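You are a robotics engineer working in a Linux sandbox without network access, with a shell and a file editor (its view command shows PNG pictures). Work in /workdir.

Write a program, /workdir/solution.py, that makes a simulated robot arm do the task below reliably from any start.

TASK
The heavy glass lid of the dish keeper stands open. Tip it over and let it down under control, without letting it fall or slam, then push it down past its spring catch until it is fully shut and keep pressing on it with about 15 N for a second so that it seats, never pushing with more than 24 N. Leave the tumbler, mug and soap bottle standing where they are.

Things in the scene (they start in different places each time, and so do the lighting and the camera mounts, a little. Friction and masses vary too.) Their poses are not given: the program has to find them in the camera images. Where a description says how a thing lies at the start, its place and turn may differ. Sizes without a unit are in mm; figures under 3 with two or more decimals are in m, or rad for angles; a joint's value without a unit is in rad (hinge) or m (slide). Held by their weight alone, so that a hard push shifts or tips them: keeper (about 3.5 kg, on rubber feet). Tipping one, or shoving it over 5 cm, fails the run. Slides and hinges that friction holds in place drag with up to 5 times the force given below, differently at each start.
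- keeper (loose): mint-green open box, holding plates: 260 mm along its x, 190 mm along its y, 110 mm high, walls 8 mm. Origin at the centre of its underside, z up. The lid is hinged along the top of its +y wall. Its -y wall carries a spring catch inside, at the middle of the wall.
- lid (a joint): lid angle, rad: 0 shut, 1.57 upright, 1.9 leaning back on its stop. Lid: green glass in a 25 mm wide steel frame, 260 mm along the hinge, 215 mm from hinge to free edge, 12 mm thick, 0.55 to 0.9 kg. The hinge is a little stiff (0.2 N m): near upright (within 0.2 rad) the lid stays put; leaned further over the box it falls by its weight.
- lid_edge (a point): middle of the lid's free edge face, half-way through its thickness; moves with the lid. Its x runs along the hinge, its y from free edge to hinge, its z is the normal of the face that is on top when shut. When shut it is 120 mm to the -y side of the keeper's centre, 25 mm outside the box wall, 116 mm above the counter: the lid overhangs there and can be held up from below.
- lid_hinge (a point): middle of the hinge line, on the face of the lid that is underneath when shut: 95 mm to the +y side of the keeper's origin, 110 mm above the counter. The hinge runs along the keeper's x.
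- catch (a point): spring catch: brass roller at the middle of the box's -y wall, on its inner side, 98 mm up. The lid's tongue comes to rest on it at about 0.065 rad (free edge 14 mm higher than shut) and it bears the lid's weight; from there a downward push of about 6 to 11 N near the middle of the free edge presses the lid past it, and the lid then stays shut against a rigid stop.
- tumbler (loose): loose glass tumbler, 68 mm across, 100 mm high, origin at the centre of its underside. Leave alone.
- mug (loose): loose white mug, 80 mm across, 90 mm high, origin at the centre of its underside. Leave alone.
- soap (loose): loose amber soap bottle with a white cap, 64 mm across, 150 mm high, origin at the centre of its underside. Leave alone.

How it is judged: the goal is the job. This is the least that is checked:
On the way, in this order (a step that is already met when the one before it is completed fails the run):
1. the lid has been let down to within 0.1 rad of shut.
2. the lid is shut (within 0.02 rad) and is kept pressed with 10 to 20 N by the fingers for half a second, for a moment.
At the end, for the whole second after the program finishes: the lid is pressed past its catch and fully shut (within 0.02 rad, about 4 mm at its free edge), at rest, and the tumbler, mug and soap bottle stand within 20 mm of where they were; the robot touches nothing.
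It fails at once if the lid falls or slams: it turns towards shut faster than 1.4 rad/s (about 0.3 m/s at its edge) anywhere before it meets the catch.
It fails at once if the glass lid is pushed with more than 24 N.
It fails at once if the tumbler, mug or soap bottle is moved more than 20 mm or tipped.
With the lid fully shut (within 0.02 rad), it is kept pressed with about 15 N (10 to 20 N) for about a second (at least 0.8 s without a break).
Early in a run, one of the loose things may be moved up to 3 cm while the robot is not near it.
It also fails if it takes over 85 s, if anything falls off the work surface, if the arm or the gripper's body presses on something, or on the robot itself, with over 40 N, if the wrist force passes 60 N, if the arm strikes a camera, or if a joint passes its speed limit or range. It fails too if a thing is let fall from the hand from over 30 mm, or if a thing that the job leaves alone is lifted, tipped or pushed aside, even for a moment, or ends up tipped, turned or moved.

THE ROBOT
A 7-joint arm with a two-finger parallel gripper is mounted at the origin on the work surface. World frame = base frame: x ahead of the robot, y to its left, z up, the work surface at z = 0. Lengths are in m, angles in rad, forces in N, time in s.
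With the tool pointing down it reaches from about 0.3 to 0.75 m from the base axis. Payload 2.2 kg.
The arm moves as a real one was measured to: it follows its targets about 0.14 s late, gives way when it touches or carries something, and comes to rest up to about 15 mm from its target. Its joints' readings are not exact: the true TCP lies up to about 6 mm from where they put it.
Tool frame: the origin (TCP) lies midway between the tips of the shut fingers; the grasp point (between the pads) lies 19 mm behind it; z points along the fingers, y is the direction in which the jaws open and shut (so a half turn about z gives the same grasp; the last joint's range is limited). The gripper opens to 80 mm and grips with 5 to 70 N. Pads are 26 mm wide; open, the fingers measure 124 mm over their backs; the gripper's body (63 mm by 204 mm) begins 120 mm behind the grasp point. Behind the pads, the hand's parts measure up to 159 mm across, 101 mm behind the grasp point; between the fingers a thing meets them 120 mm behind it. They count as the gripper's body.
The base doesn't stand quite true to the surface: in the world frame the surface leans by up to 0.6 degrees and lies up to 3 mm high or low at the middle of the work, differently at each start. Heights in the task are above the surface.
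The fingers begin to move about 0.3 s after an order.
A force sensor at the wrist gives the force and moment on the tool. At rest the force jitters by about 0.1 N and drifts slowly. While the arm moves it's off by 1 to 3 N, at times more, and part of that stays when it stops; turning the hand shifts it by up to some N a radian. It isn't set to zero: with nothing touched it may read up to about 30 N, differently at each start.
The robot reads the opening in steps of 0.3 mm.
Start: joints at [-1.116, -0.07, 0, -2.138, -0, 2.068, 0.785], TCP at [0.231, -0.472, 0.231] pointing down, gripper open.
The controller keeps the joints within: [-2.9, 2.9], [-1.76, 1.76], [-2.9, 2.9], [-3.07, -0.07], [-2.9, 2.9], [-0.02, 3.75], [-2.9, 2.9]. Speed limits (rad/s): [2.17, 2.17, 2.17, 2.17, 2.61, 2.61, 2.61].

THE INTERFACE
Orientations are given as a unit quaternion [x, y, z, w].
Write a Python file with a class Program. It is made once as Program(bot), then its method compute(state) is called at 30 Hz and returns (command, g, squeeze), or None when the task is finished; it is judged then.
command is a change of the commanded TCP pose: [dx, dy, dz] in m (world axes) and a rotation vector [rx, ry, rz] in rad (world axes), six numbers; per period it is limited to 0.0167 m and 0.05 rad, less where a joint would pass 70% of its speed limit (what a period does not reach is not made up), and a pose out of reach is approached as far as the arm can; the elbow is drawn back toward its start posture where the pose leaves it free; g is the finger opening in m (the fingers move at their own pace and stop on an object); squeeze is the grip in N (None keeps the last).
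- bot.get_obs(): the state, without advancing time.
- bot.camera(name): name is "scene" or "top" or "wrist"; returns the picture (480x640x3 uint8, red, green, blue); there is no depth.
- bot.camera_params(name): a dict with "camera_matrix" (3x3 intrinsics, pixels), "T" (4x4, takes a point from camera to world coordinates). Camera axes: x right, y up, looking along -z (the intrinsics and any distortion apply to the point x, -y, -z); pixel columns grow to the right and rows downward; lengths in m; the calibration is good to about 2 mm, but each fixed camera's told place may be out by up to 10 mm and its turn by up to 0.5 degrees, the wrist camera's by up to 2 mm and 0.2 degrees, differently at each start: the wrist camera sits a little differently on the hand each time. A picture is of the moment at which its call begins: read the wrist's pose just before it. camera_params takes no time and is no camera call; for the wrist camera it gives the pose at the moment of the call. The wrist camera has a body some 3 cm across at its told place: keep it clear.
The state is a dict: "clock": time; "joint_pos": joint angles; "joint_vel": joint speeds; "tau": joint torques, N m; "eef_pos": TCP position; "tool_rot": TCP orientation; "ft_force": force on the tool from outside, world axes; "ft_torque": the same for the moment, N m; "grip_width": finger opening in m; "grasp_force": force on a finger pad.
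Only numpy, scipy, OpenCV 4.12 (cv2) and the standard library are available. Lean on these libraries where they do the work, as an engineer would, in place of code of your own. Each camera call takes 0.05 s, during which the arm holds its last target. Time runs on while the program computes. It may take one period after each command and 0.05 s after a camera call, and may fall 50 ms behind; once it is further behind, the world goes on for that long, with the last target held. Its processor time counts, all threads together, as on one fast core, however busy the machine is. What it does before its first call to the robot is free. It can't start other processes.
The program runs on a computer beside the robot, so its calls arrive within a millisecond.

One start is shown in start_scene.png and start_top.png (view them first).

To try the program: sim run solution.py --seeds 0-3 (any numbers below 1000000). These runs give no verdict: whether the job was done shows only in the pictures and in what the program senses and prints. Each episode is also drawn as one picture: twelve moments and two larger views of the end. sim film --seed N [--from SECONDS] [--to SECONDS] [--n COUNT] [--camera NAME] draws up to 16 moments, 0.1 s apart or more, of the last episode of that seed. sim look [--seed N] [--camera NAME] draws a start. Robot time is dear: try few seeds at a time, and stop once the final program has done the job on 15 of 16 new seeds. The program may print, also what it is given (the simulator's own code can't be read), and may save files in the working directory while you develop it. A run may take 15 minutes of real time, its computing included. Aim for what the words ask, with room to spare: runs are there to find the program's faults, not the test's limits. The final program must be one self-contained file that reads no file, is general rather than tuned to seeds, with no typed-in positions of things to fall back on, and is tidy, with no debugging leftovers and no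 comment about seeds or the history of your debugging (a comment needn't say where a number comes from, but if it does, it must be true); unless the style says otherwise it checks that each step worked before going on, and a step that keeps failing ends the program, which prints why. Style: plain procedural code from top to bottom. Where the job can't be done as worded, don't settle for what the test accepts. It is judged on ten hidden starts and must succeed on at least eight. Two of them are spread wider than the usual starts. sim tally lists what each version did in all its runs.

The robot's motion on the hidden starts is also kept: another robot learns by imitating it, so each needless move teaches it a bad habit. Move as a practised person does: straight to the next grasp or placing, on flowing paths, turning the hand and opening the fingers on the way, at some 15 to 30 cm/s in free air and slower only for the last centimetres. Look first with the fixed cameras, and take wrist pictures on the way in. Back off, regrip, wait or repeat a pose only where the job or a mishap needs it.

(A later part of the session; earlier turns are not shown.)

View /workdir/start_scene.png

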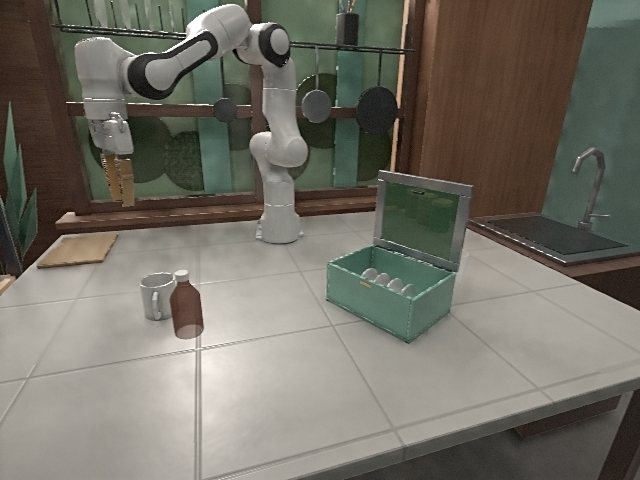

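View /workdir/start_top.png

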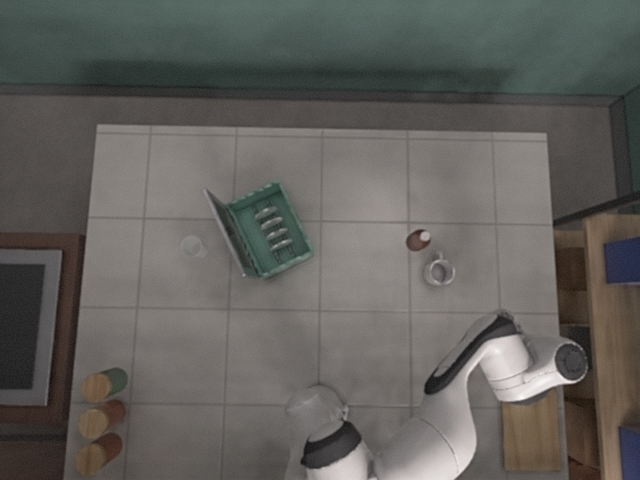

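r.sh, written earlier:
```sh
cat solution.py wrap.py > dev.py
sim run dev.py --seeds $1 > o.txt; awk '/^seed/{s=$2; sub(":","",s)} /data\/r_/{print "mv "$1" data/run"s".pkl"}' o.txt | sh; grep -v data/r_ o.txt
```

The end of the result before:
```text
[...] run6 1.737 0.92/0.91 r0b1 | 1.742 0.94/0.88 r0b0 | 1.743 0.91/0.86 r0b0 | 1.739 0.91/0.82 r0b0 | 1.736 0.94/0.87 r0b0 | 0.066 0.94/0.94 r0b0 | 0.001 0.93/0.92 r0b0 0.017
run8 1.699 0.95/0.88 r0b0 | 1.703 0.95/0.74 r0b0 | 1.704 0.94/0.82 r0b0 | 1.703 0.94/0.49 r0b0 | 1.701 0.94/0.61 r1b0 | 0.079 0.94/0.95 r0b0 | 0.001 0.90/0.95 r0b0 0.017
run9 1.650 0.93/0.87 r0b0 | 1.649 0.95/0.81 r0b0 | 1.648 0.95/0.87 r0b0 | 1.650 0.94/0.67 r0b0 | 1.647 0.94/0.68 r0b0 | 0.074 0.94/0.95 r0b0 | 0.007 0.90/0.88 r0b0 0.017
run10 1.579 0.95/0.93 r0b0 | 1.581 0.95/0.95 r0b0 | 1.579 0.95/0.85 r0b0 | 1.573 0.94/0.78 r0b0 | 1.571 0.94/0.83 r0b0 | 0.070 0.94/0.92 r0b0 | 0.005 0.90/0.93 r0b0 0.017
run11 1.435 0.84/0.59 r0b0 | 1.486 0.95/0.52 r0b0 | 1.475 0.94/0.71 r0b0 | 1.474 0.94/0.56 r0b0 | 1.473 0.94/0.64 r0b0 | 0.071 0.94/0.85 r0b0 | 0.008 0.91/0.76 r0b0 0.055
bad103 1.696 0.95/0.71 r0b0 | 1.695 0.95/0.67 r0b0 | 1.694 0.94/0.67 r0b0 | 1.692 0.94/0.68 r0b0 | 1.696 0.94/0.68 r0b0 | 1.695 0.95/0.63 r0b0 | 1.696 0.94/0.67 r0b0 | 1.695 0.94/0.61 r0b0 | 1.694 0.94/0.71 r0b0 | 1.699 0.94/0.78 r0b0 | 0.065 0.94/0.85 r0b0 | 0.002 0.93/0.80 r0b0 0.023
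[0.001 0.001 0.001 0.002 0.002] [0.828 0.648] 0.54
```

```bash
cd /workdir; sed -i "s/,LAST\[0\],/,r,/" wrap.py; sh r.sh 103; python3 sm.py 103; sim run solution.py --seeds 200-207 | grep -v printed
```

```text
seed 103: ran (15.46 s, 0.24 s of it while the program computed)
  peaks (forces smoothed over 0.04 s; joint_speed as a share of its limit): {'wrist_N': 15.8, 'joint_speed': 0.23}
  printed:
    trk 3.02 [ 0.541 -0.06  -0.004 -0.297  1.696] 
    trk 3.41 [ 0.541 -0.061 -0.004 -0.298  1.694] 
    trk 3.76 [ 0.541 -0.061 -0.003 -0.298  1.693] 
    trk 4.11 [ 0.542 -0.061 -0.003 -0.299  1.693] 
    trk 4.69 [ 0.542 -0.061 -0.003 -0.298  1.692] 
    trk 10.24 [ 0.544 -0.058 -0.003 -0.294  0.066] 
    Pressed with 15.4 N for 1.0 s.
    trk 14.16 [ 0.544 -0.058 -0.004 -0.293  0.003] 
    The lid is shut and seated, at 0.003 rad.
seed 103 drawn, picture: /workdir/pics/film_94_103.png
1 run
 103 T14.1 vmax0.33 lean-0.00 w0.64 inset 10.1-12.1 Flow  4.0 gf 8.3/0.5 | tipinset 11.7 dx  -1 catch 11.4 vland  77 Fmax 15.5 2gfmax 15.6 Fend 15.3 2gf 15.6 gap 13.1> 0.1 band1.13 Tp2.4 jl0.92
seed 200: ran (15.41 s, 0.29 s of it while the program computed)
  peaks (forces smoothed over 0.04 s; joint_speed as a share of its limit): {'wrist_N': 16.39, 'joint_speed': 0.28}
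    Pressed with 15.3 N for 1.0 s.
    The lid is shut and seated, at -0.003 rad.
seed 201: ran (15.62 s, 0.28 s of it while the program computed)
  peaks (forces smoothed over 0.04 s; joint_speed as a share of its limit): {'wrist_N': 16.39, 'joint_speed': 0.28}
    Pressed with 15.7 N for 1.0 s.
    The lid is shut and seated, at -0.001 rad.
seed 202: ran (14.83 s, 0.28 s of it while the program computed)
  peaks (forces smoothed over 0.04 s; joint_speed as a share of its limit): {'wrist_N': 15.59, 'joint_speed': 0.19}
    Pressed with 15.3 N for 1.0 s.
    The lid is shut and seated, at 0.006 rad.
seed 203: ran (15.47 s, 0.28 s of it while the program computed)
  peaks (forces smoothed over 0.04 s; joint_speed as a share of its limit): {'wrist_N': 16.12, 'joint_speed': 0.31}
    Pressed with 15.1 N for 1.0 s.
    The lid is shut and seated, at 0.002 rad.
seed 204: ran (14.92 s, 0.28 s of it while the program computed)
  peaks (forces smoothed over 0.04 s; joint_speed as a share of its limit): {'wrist_N': 15.81, 'joint_speed': 0.22}
    Pressed with 15.5 N for 1.0 s.
    The lid is shut and seated, at -0.001 rad.
seed 205: ran (15.13 s, 0.28 s of it while the program computed)
  peaks (forces smoothed over 0.04 s; joint_speed as a share of its limit): {'wrist_N': 16.17, 'joint_speed': 0.24}
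    Pressed with 15.5 N for 1.0 s.
    The lid is shut and seated, at 0.001 rad.
seed 206: ran (15.58 s, 0.23 s of it while the program computed)
  peaks (forces smoothed over 0.04 s; joint_speed as a share of its limit): {'wrist_N': 15.54, 'joint_speed': 0.3}
    Pressed with 15.2 N for 1.0 s.
    The lid is shut and seated, at 0.002 rad.
seed 207: ran (15.39 s, 0.28 s of it while the program computed)
  peaks (forces smoothed over 0.04 s; joint_speed as a share of its limit): {'wrist_N': 15.97, 'joint_speed': 0.25}
    Pressed with 15.6 N for 1.0 s.
    The lid is shut and seated, at 0.010 rad.
seed 200 drawn, picture: /workdir/pics/film_102_200.png
seed 201 drawn, picture: /workdir/pics/film_102_201.png
seed 202 drawn, picture: /workdir/pics/film_102_202.png
seed 203 drawn, picture: /workdir/pics/film_102_203.png
seed 204 drawn, picture: /workdir/pics/film_102_204.png
seed 205 drawn, picture: /workdir/pics/film_102_205.png
seed 206 drawn, picture: /workdir/pics/film_102_206.png
seed 207 drawn, picture: /workdir/pics/film_102_207.png
8 run
```

```bash
cd /workdir; sim run solution.py --seeds 208-215 | grep -v printed > o2.txt; grep -v drawn o2.txt; python3 - <<'E'
import cv2,glob,numpy as np
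I=[]
for s in range(200,216):
    im=cv2.imread(sorted(glob.glob(f'pics/film_*_{s}.png'))[-1])
    I.append(np.hstack([im[40:225,0:300],im[490:675,900:1200]]) )
I=[cv2.resize(i,None,fx=1.1,fy=1.1) for i in I]+[]
I+=[I[0]*0]*2
cv2.imwrite('m.png',np.vstack([np.hstack(I[i:i+3]) for i in range(0,18,3)]))
E
sim film --seed 207 --from 5.2 --to 9.7 --n 16 --camera scene; sim tally | tail -8; sed -n '1,/^# -* motion/p' solution.py; awk 'length>120' solution.py
```

View /workdir/m.png

```text
seed 208: ran (15.72 s, 0.28 s of it while the program computed)
  peaks (forces smoothed over 0.04 s; joint_speed as a share of its limit): {'wrist_N': 15.79, 'joint_speed': 0.23}
    Pressed with 15.2 N for 1.0 s.
    The lid is shut and seated, at 0.002 rad.
seed 209: ran (14.95 s, 0.27 s of it while the program computed)
  peaks (forces smoothed over 0.04 s; joint_speed as a share of its limit): {'wrist_N': 16.34, 'joint_speed': 0.25}
    Pressed with 15.8 N for 1.0 s.
    The lid is shut and seated, at 0.001 rad.
seed 210: ran (15.16 s, 0.28 s of it while the program computed)
  peaks (forces smoothed over 0.04 s; joint_speed as a share of its limit): {'wrist_N': 16.07, 'joint_speed': 0.25}
    Pressed with 15.5 N for 1.0 s.
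    The lid is shut and seated, at 0.010 rad.
seed 211: ran (14.72 s, 0.27 s of it while the program computed)
  peaks (forces smoothed over 0.04 s; joint_speed as a share of its limit): {'wrist_N': 16.09, 'joint_speed': 0.22}
    Pressed with 15.1 N for 1.0 s.
    The lid is shut and seated, at 0.001 rad.
seed 212: ran (15.41 s, 0.26 s of it while the program computed)
  peaks (forces smoothed over 0.04 s; joint_speed as a share of its limit): {'wrist_N': 16.39, 'joint_speed': 0.25}
    Pressed with 15.7 N for 1.0 s.
    The lid is shut and seated, at 0.002 rad.
seed 213: ran (15.57 s, 0.28 s of it while the program computed)
  peaks (forces smoothed over 0.04 s; joint_speed as a share of its limit): {'wrist_N': 16.05, 'joint_speed': 0.26}
    Pressed with 15.5 N for 1.0 s.
    The lid is shut and seated, at 0.000 rad.
seed 214: ran (15.06 s, 0.28 s of it while the program computed)
  peaks (forces smoothed over 0.04 s; joint_speed as a share of its limit): {'wrist_N': 15.54, 'joint_speed': 0.25}
    Pressed with 15.0 N for 1.0 s.
    The lid is shut and seated, at 0.000 rad.
seed 215: ran (15.65 s, 0.27 s of it while the program computed)
  peaks (forces smoothed over 0.04 s; joint_speed as a share of its limit): {'wrist_N': 16.03, 'joint_speed': 0.27}
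    Pressed with 15.5 N for 1.0 s.
    The lid is shut and seated, at 0.012 rad.
8 run
picture: /workdir/pics/part_3_207.png
version 8, dev.py: 4 runs, on seeds 0-3; peak wrist force 17 N, highest fall 0 mm, largest shift of a thing to be left alone 0 mm
version 9, dev.py: 4 runs, on seeds 8-11; peak wrist force 17 N, highest fall 0 mm, largest shift of a thing to be left alone 0 mm
version 10, dev.py: 2 runs, on seeds 5-6; peak wrist force 18 N, highest fall 0 mm, largest shift of a thing to be left alone 0 mm
version 11, dev.py: 1 runs, on seeds 10; peak wrist force 16 N, highest fall 0 mm, largest shift of a thing to be left alone 0 mm
version 12, solution.py: 8 runs, on seeds 100-107; peak wrist force 17 N, highest fall 0 mm, largest shift of a thing to be left alone 0 mm
version 13, dev.py: 1 runs, on seeds 103; peak wrist force 16 N, highest fall 0 mm, largest shift of a thing to be left alone 0 mm
version 14, dev.py: 1 runs, on seeds 103; peak wrist force 16 N, highest fall 0 mm, largest shift of a thing to be left alone 0 mm
version 15, solution.py as it stands: 16 runs, on seeds 200-215; peak wrist force 16 N, highest fall 0 mm, largest shift of a thing to be left alone 0 mm
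"""Shut the glass lid of the dish keeper.

The keeper is found by fitting its outline to the fixed cameras' pictures, and
followed with the wrist camera on the way in. The fingers take the lid's free
edge between them and lead it round the hinge. Part of the way down the hand
stops tilting, to stay above the things on the counter, and the jaws part as
the lid turns between them. With the lid on its catch, the lower finger slips
out and the upper one presses the lid shut under force control.

A keeper is the array [x, y, z, yaw, lid angle]. The hand's tilt is measured
about the hinge like the lid's angle: 0 is level, pi/2 points straight down.
"""
import itertools
from collections import namedtuple
from types import SimpleNamespace

import cv2
import numpy as np
from scipy.optimize import least_squares
from scipy.spatial.transform import Rotation

cv2.setNumThreads(1)

# The keeper
HALF_X, HALF_Y, BOX_HEIGHT = 0.130, 0.095, 0.110
LID_LENGTH, LID_THICK, FRAME = 0.215, 0.012, 0.025
HINGE = np.array([0.0, HALF_Y, BOX_HEIGHT])
CATCH_ANGLE = 0.065
OPEN_ANGLES = (1.4, 1.55, 1.7, 1.85)    # starting guesses that span the angles at which the lid stays up

# The robot
DT, LAG, FINGER_LAG = 1 / 30, 0.14, 0.3
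ARM_GIVE = 0.0012                   # m per N
OPEN, PAD_HALF = 0.080, 0.013
SHOULDER = np.array([0.0, 0.0, 0.333])
TCP_TO_WRIST, WRIST_OFFSET = 0.312, 0.088
IMAGE_SIZE = np.array([640, 480])

# The job
DEPTH = 0.021                       # how far the fingertips reach past the lid's edge
PINCH, FIRM = 8.0, 40.0             # grip forces
LOWER_SPEED = 0.4                   # rad/s on average, half as much again at most
LAST_TILT, PRESS_TILT = 0.95, 1.15  # steep enough for the hand to clear the soap bottle
HOVER = 0.008                       # height of the fingertip over the lid before pressing
PRESS_INSET = 0.011                 # where the frame is pressed, from the free edge
PRESS_FORCE, PRESS_LIMIT, PRESS_TIME = 15.0, 19.0, 1.0

# How the edge is held: how far along it from its middle, how much the hand leans along it
# at the start and at the end, and how far the hand's tilt falls short of a lid that leans back.
Grip = namedtuple("Grip", "along first_lean last_lean slant")


class Failed(Exception):
    """A step did not work; the message says why."""


# ---------------------------------------------------------------- geometry

def matrix(rotvec):
    return cv2.Rodrigues(np.asarray(rotvec, float))[0]


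def rotvec(rot):
    return Rotation.from_matrix(rot).as_rotvec()


def ease(s):
    s = np.clip(s, 0.0, 1.0)
    return s * s * (3 - 2 * s)


def block(xs, ys, zs):
    return np.array(list(itertools.product(xs, ys, zs)))


BOX = block((-HALF_X, HALF_X), (-HALF_Y, HALF_Y), (0.0, BOX_HEIGHT))
LID = block((-HALF_X, HALF_X), (-LID_LENGTH, 0.0), (0.0, LID_THICK))
GLASS = block((FRAME - HALF_X, HALF_X - FRAME), (FRAME - LID_LENGTH, -FRAME), (LID_THICK / 2,))
CORNER_IDS = {"box": np.arange(0, 8), "lid": np.arange(8, 16), "glass": np.arange(16, 20)}


def to_world(keeper, points):
    return points @ matrix([0, 0, keeper[3]]).T + keeper[:3]


def on_lid(keeper, angle, points):
    """World place of points given from the hinge in the axes of the shut lid."""
    return to_world(keeper, np.asarray(points) @ matrix([-angle, 0, 0]).T + HINGE)


def corners(keeper):
    return np.vstack([to_world(keeper, BOX), on_lid(keeper, keeper[4], np.vstack([LID, GLASS]))])


# ------------------------------------------------------------------ vision

def take_view(bot, name):
    view = dict(bot.camera_params(name))
    lab = cv2.cvtColor(bot.camera(name), cv2.COLOR_RGB2LAB)
    view["lab"] = cv2.GaussianBlur(lab.astype(np.float32), (0, 0), 1.0)
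    view["grey"] = np.median(lab[::12, ::12].reshape(-1, 3), axis=0)
    view["hidden"] = np.zeros(lab.shape[:2], np.uint8)
    if name == "wrist":
        fingers = cv2.inRange(view["lab"], (0, view["grey"][1] - 1, view["grey"][2] + 5), (255, 255, 255))
        view["hidden"] = cv2.dilate(fingers, np.ones((13, 13), np.uint8))
    return view


def project(view, points):
    seen = (points - view["T"][:3, 3]) @ view["T"][:3, :3] * [1, -1, -1] @ view["camera_matrix"].T
    return seen[:, :2] / np.maximum(seen[:, 2:], 0.01)


def back_project(view, pixels, height):
    rays = np.c_[pixels, np.ones(len(pixels))] @ np.linalg.inv(view["camera_matrix"]).T
    rays = rays * [1, -1, -1] @ view["T"][:3, :3].T
    eye = view["T"][:3, 3]
    return eye + rays * (height - eye[2]) / rays[:, 2:]


def edge_strength(part, rise):
    """How much an outward change of Lab colour looks like the outline of a part."""
    if part == "box":       # greener than the counter
        return 1.8 * rise[..., 1]
    if part == "glass":     # yellower than its frame
        return -rise[..., 2]
    return 1.2 * rise[..., 2] + np.abs(rise[..., :2]) @ [0.13, 0.3]     # bluish steel


def find_edges(view, pixels, parts, reach):
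    """Search across the outline through the corners `pixels`, `reach` pixels each way.

    Gives a row per place: the side's two corners, the edge's column and row, its strength.
    """
    hulls = {part: ids[cv2.convexHull(pixels[ids].astype(np.float32), returnPoints=False)[:, 0]]
             for part, ids in CORNER_IDS.items()}
    steps = np.arange(-reach - 1, reach + 2)
    rows = [np.empty((0, 5))]
    for part in parts:
        hull = hulls[part]
        sides = np.linalg.norm(pixels[np.roll(hull, -1)] - pixels[hull], axis=1)
        if part == "glass" and cv2.contourArea(pixels[hull].astype(np.float32)) < 8 * sides.max():
            continue
        counts = np.clip(sides // 5, 1, 14).astype(int)
        first, second = np.repeat(hull, counts), np.repeat(np.roll(hull, -1), counts)
        along = pixels[second] - pixels[first]
        normals = along[:, ::-1] * [1, -1] / np.repeat(sides + 1e-9, counts)[:, None]
        places = pixels[first] + along * np.concatenate([(np.arange(n) + 1) / (n + 1) for n in counts])[:, None]
        keep = np.all((places > 4) & (places < IMAGE_SIZE - 5), axis=1)
        if part != "glass":
            other = pixels[hulls["lid" if part == "box" else "box"]].astype(np.float32)
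            keep &= [cv2.pointPolygonTest(other, place, True) < -2 for place in places.tolist()]
        if not keep.any():
            continue
        lines = (places[keep, None] + normals[keep, None] * steps[:, None]).astype(np.float32)
        colours = cv2.remap(view["lab"], lines, None, cv2.INTER_LINEAR, borderMode=cv2.BORDER_REPLICATE)
        hidden = cv2.remap(view["hidden"], lines, None, cv2.INTER_NEAREST)[:, 1:-1] > 0
        strength = np.where(hidden, 0.0, edge_strength(part, colours[:, 2:] - colours[:, :-2]))
        best = 1 + np.argmax(strength[:, 1:-1] * np.exp(-0.5 * (steps[2:-2] / reach) ** 2), axis=1)
        before, peak, after = (strength[np.arange(len(best)), best + d] for d in (-1, 0, 1))
        offset = best - reach + np.clip((before - after) / np.minimum(2 * (before - 2 * peak + after), -1e-6), -1, 1)
        found = places[keep] + normals[keep] * offset[:, None]
        rows.append(np.c_[first[keep], second[keep], found, peak][~hidden[:, reach]])
    return np.vstack(rows)


def edge_misses(pixels, edges):
    """Distance in pixels of each edge found from its side of the model."""
    start = pixels[edges[:, 0].astype(int)]
    side, point = pixels[edges[:, 1].astype(int)] - start, edges[:, 2:4] - start
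    return (side[:, 0] * point[:, 1] - side[:, 1] * point[:, 0]) / np.linalg.norm(side, axis=1)


def fit_keeper(views, guess, spread, slack, stages):
    """Fit the keeper's outline to the views, each of which may be `slack` pixels out.

    Gives the keeper and, for each part, the share of its outline that the views bear out.
    """
    prior = np.r_[guess, np.zeros(2 * len(views))]
    spread = np.r_[spread, np.full(2 * len(views), slack)]

    def outlines(x):
        points = corners(x)
        return [project(view, points) + shift for view, shift in zip(views, x[5:].reshape(-1, 2))]

    def misses(x):
        return np.concatenate([edge_misses(pixels, e) for pixels, e in zip(outlines(x), edges)])

    def residuals(x):
        miss = misses(x)
        return np.r_[miss / np.hypot(1, 3 * miss / reach), (x - prior) / spread]

    x = prior
    for parts, reach in stages:
        searched = [find_edges(view, pixels, parts, reach) for view, pixels in zip(views, outlines(x))]
        edges = [e[e[:, 4] > 1.5] for e in searched]
        x = least_squares(residuals, x, x_scale=spread, max_nfev=5).x
    tried = np.vstack(searched)[:, 0]
    agreed = np.vstack(edges)[np.abs(misses(x)) < 2.0, 0]
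    return x[:5], {part: np.isin(agreed, ids).sum() / (np.isin(tried, ids).sum() + 2)
                   for part, ids in CORNER_IDS.items()}


def agreement(fit):
    share = fit[1]
    return share["box"] + share["lid"] + 0.3 * share["glass"]


def find_keeper(bot):
    """Find the keeper and its lid's angle with the two fixed cameras."""
    views = top, _ = take_view(bot, "top"), take_view(bot, "scene")
    green = (top["lab"][..., 1] < top["grey"][1] - 7).astype(np.uint8)
    blobs = [back_project(top, contour[:, 0], BOX_HEIGHT)[:, :2].astype(np.float32)
             for contour in cv2.findContours(green, cv2.RETR_EXTERNAL, cv2.CHAIN_APPROX_SIMPLE)[0]]
    blobs = [b for b in blobs if cv2.contourArea(b) > 0.015 and np.linalg.norm(b.mean(axis=0)) < 1.0]
    if not blobs:
        return None
    blob = max(blobs, key=cv2.contourArea)

    fits = []
    spread = [0.05, 0.05, 0.002, 0.3, 0.3]
    for quarter in range(4):    # any side of the blob may be the front wall
        yaw = (np.radians(cv2.minAreaRect(blob)[2]) + quarter * np.pi / 2 + np.pi) % (2 * np.pi) - np.pi
        axes = matrix([0, 0, yaw])[:2, :2]
        local = blob @ axes
        front = local[:, 1].min()
        across = local[local[:, 1] < front + HALF_Y, 0]
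        centre = axes @ [(across.min() + across.max()) / 2, front + HALF_Y]
        stages = [(("box",), reach) for reach in (20, 10, 5)]
        fits.append(fit_keeper(views, np.r_[centre, 0, yaw, np.pi / 2], spread, 1.0, stages))
    boxes = sorted(fits, key=lambda fit: -fit[1]["box"])[:2]
    stages = [(tuple(CORNER_IDS), reach) for reach in (10, 6, 3)]
    fits = [fit_keeper(views, np.r_[box[:4], angle], spread, 1.0, stages) for box, _ in boxes for angle in OPEN_ANGLES]
    keeper, share = max(fits, key=agreement)
    return keeper if share["box"] > 0.5 and share["lid"] > 0.4 else None


def track_keeper(bot, keeper):
    """Update the keeper from a wrist picture; None if the picture does not bear it out."""
    views = [take_view(bot, "wrist")]
    box, _ = fit_keeper(views, keeper, [0.03, 0.03, 1e-4, 0.03, 1e-3], 0.1, [(("box",), 48), (("box",), 16)])

    def fit_lid(angle):
        stages = [(("box", "lid"), 16), (("box", "lid"), 4)]
        return fit_keeper(views, np.r_[box[:4], angle], [0.004, 0.004, 0.002, 0.03, 0.05], 0.1, stages)

    keeper, share = fit = fit_lid(box[4])
    if share["lid"] < 0.75:
        angles = box[4] + np.array([-0.18, -0.11, -0.05, 0.05, 0.11, 0.18])
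        keeper, share = max([fit] + [fit_lid(angle) for angle in angles[angles > -0.05]], key=agreement)
    return keeper if min(share["box"], share["lid"]) > 0.35 and share["box"] + share["lid"] > 1.25 else None


# ---------------------------------------------------------------- planning

def hand_rotation(keeper, tilt, lean):
    return matrix([0, 0, keeper[3]]) @ matrix([-tilt - np.pi / 2, 0, 0]) @ matrix([0, lean, 0])


def holding_pose(keeper, grip, angle, play=0.0):
    """TCP place, rotation and opening that hold the lid at `angle`.

    The hand is about in line with the lid while that is steep, and levels off at
    its last tilt. The lid's edge lies on one finger and the other's tip on its face.
    """
    last_tilt = LAST_TILT + 0.2 * abs(grip.last_lean)
    skew = last_tilt * max(0.0, 1 - angle / 1.5) ** 1.55 - grip.slant * ease((angle - 0.9) / 0.9)
    lean = grip.last_lean + (grip.first_lean - grip.last_lean) * ease(angle / 1.4)
    sin, cos = abs(np.sin(skew)), np.cos(skew)
    opening = (LID_THICK + (DEPTH + PAD_HALF * abs(np.sin(lean))) * sin) / cos + play
    height = opening / 2 * cos - DEPTH * sin
    tcp = [grip.along, DEPTH * cos + opening / 2 * sin - LID_LENGTH, height if skew >= 0 else LID_THICK - height]
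    return on_lid(keeper, angle, tcp), hand_rotation(keeper, angle + skew, lean), opening


def fingertip(place, rot, opening):
    """Middle of the upper finger's tip, at the height of its lower corner."""
    return place - rot[:, 1] * opening / 2 - [0, 0, PAD_HALF * abs(rot[2, 0])]


def pressing_pose(keeper, grip, angle, height, opening):
    """TCP place and rotation with the upper fingertip `height` above the frame at the free edge."""
    rot = hand_rotation(keeper, PRESS_TILT, grip.last_lean)
    tip = on_lid(keeper, angle, [grip.along, PRESS_INSET - LID_LENGTH, LID_THICK + height])
    return tip - fingertip(np.zeros(3), rot, opening), rot


def wrist_reach(place, rot):
    """Distance from the shoulder to the wrist joint for a TCP pose."""
    axis = rot[:, 2]
    arm = place - TCP_TO_WRIST * axis - SHOULDER
    outward = arm - axis * (arm @ axis)
    return np.linalg.norm(arm - WRIST_OFFSET * outward / np.linalg.norm(outward))


def choose_grip(keeper):
    """Choose the plainest grip that keeps the whole job within easy reach."""
    def strains(values):
        grip = Grip(*values)
        poses = [holding_pose(keeper, grip, angle)[:2] for angle in (keeper[4], 1.2, 0.7, 0.0)]
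        place, rot = poses[0]
        poses += [(place - 0.06 * rot[:, 2], rot), pressing_pose(keeper, grip, 0.0, 0.05, 0.05)]
        reach = np.array([wrist_reach(*pose) for pose in poses])
        return np.r_[reach - np.clip(reach, 0.36, 0.66), values * [1.0, 0.1, 0.15, 0.2]]

    bounds = ([-0.035, -0.4, -0.4, -0.01], [0.035, 0.5, 0.5, 0.35])
    return Grip(*least_squares(strains, np.zeros(4), bounds=bounds, x_scale=[0.1, 1, 1, 1], max_nfev=15).x)


# ------------------------------------------------------------------ motion
```

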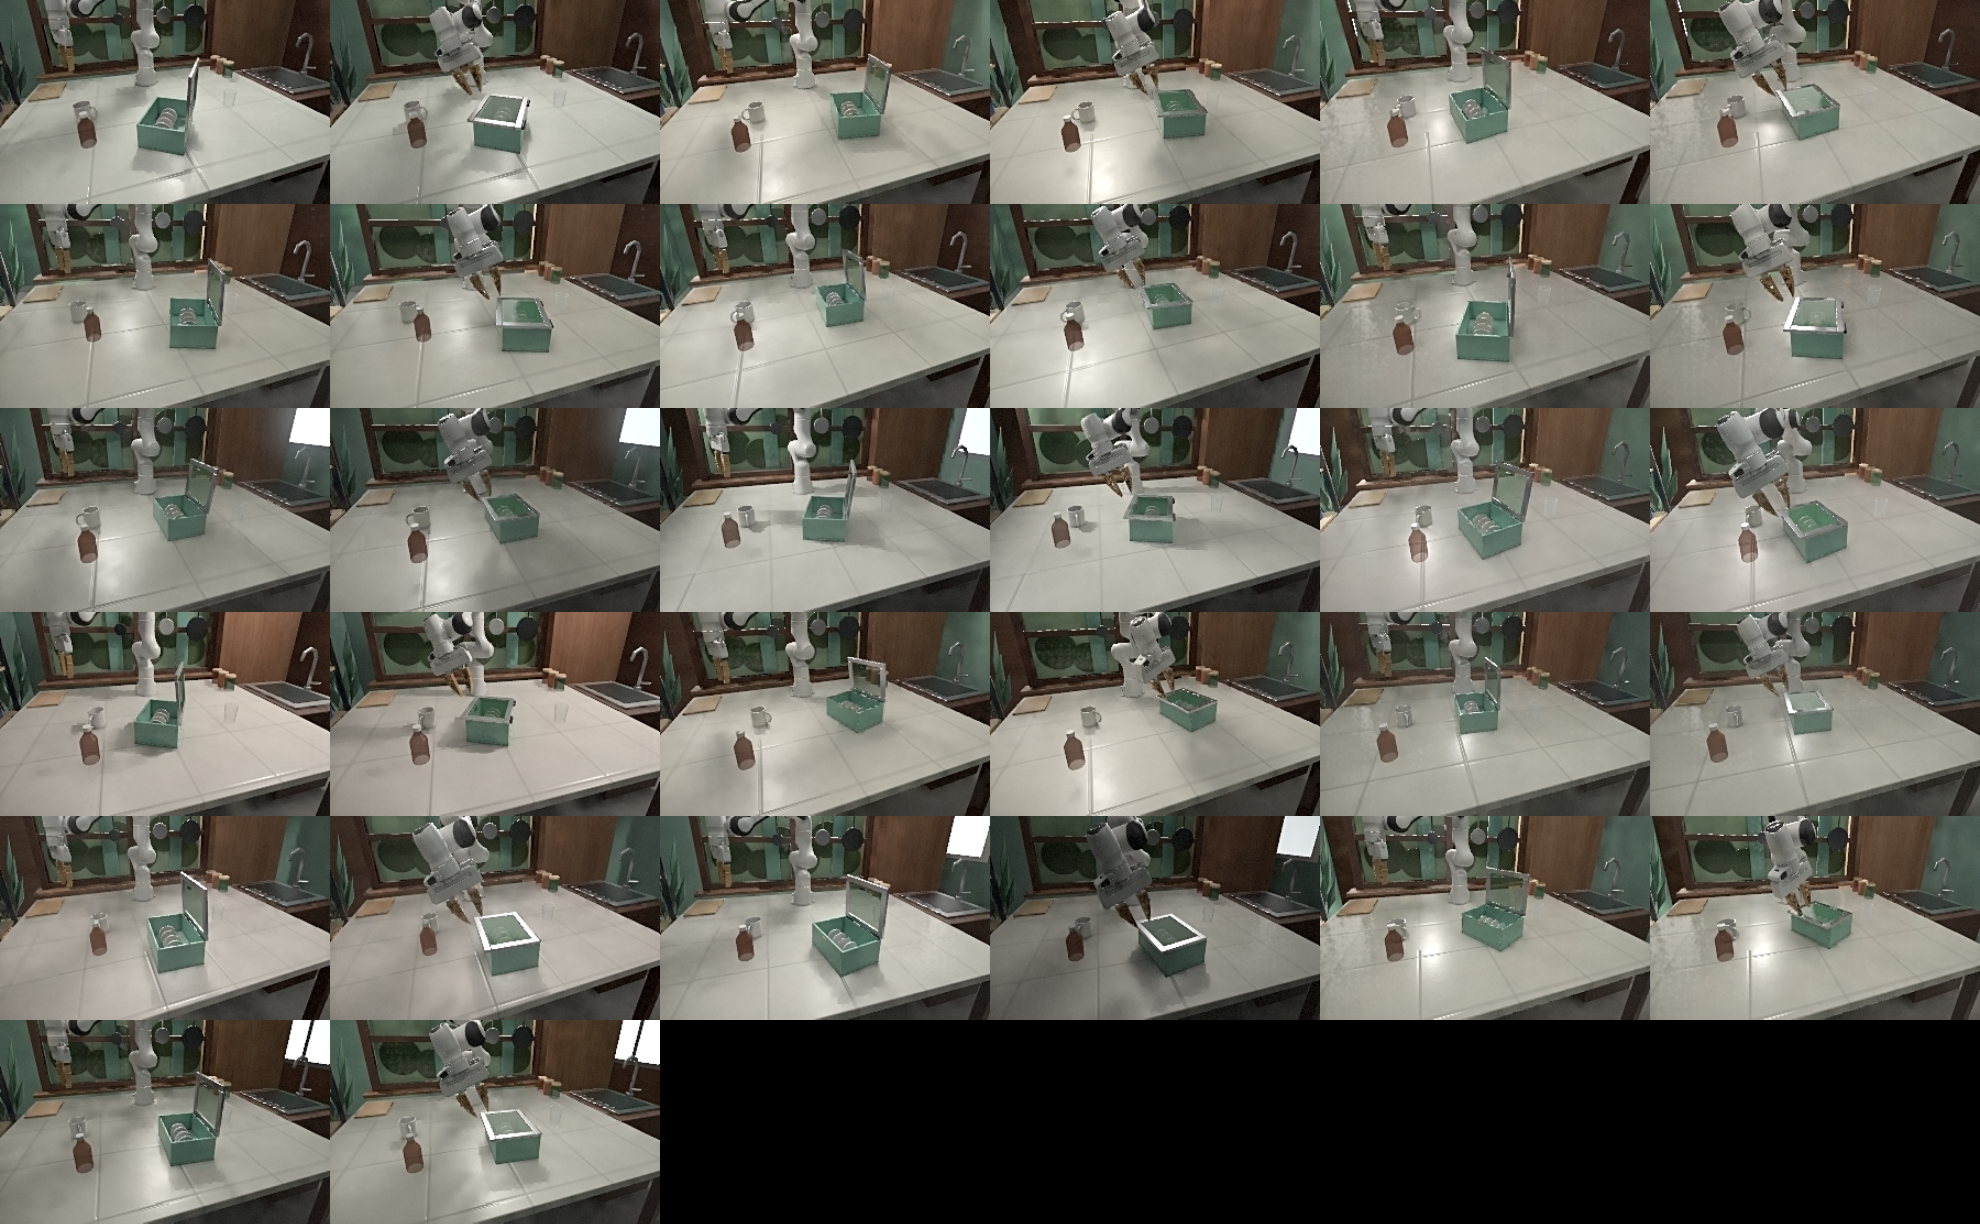

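View /workdir/pics/part_3_207.png

```bash
cd /workdir; sim tally; mkdir -p dev_files; for f in *.py *.txt *.sh m.png m2.png data; do [ $f != solution.py ] && mv $f dev_files/; done; rm -rf __pycache__; ls; grep -n -i -e seed -e dbg -e pickle -e 'open(' solution.py
```

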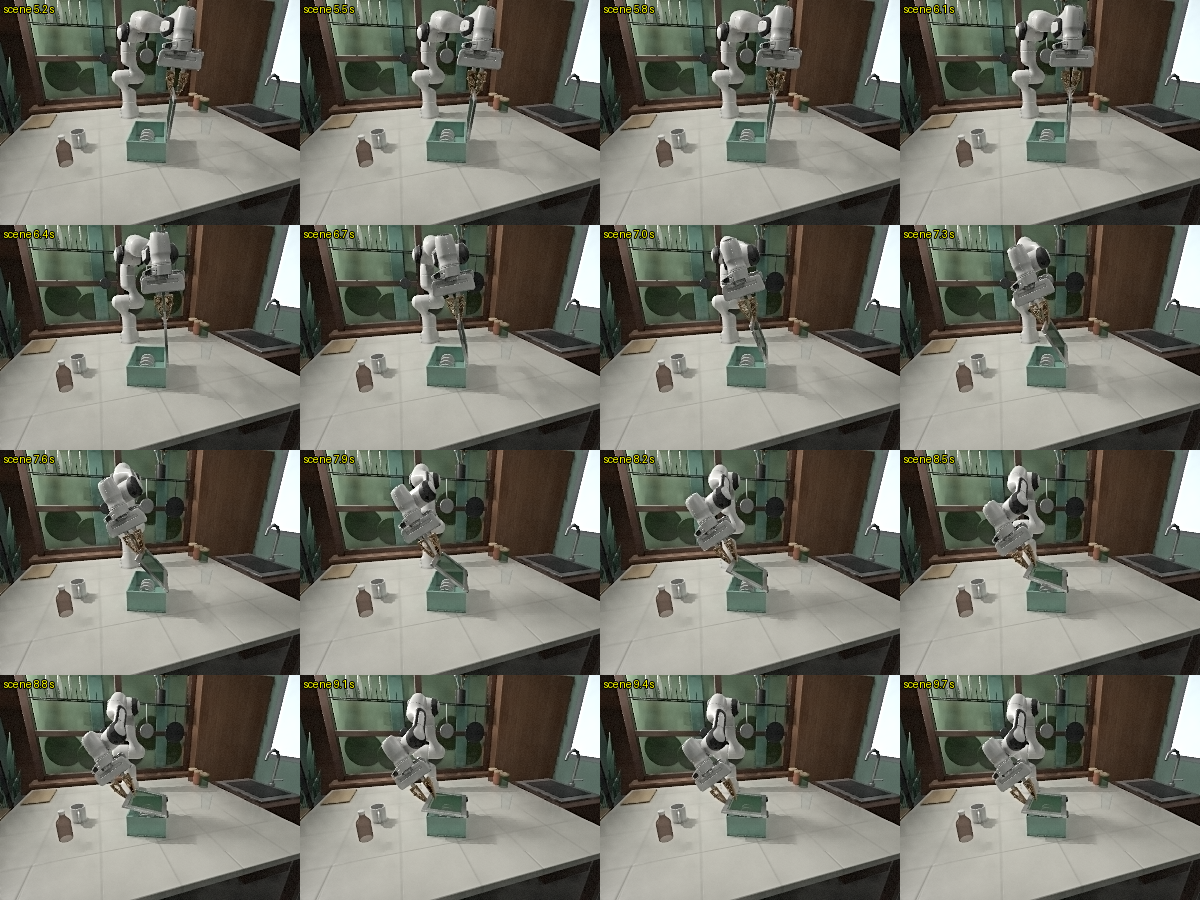

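```text
versions 1-3: 60 runs
version 4, w.py: 7 runs, on seeds 3-9; peak wrist force 0 N, highest fall 0 mm, largest shift of a thing to be left alone 0 mm
version 5, dev.py: 2 runs, on seeds 3-4; peak wrist force 22 N, highest fall 0 mm, largest shift of a thing to be left alone 0 mm
version 6, dev.py: 2 runs, on seeds 3-4; peak wrist force 18 N, highest fall 0 mm, largest shift of a thing to be left alone 0 mm
version 7, dev.py: 2 runs, on seeds 3-4; peak wrist force 16 N, highest fall 0 mm, largest shift of a thing to be left alone 0 mm
version 8, dev.py: 4 runs, on seeds 0-3; peak wrist force 17 N, highest fall 0 mm, largest shift of a thing to be left alone 0 mm
version 9, dev.py: 4 runs, on seeds 8-11; peak wrist force 17 N, highest fall 0 mm, largest shift of a thing to be left alone 0 mm
version 10, dev.py: 2 runs, on seeds 5-6; peak wrist force 18 N, highest fall 0 mm, largest shift of a thing to be left alone 0 mm
version 11, dev.py: 1 runs, on seeds 10; peak wrist force 16 N, highest fall 0 mm, largest shift of a thing to be left alone 0 mm
version 12, solution.py: 8 runs, on seeds 100-107; peak wrist force 17 N, highest fall 0 mm, largest shift of a thing to be left alone 0 mm
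version 13, dev.py: 1 runs, on seeds 103; peak wrist force 16 N, highest fall 0 mm, largest shift of a thing to be left alone 0 mm
version 14, dev.py: 1 runs, on seeds 103; peak wrist force 16 N, highest fall 0 mm, largest shift of a thing to be left alone 0 mm
version 15, solution.py as it stands: 16 runs, on seeds 200-215; peak wrist force 16 N, highest fall 0 mm, largest shift of a thing to be left alone 0 mm
dev_files
pics
solution.py
start_scene.png
start_top.png
```

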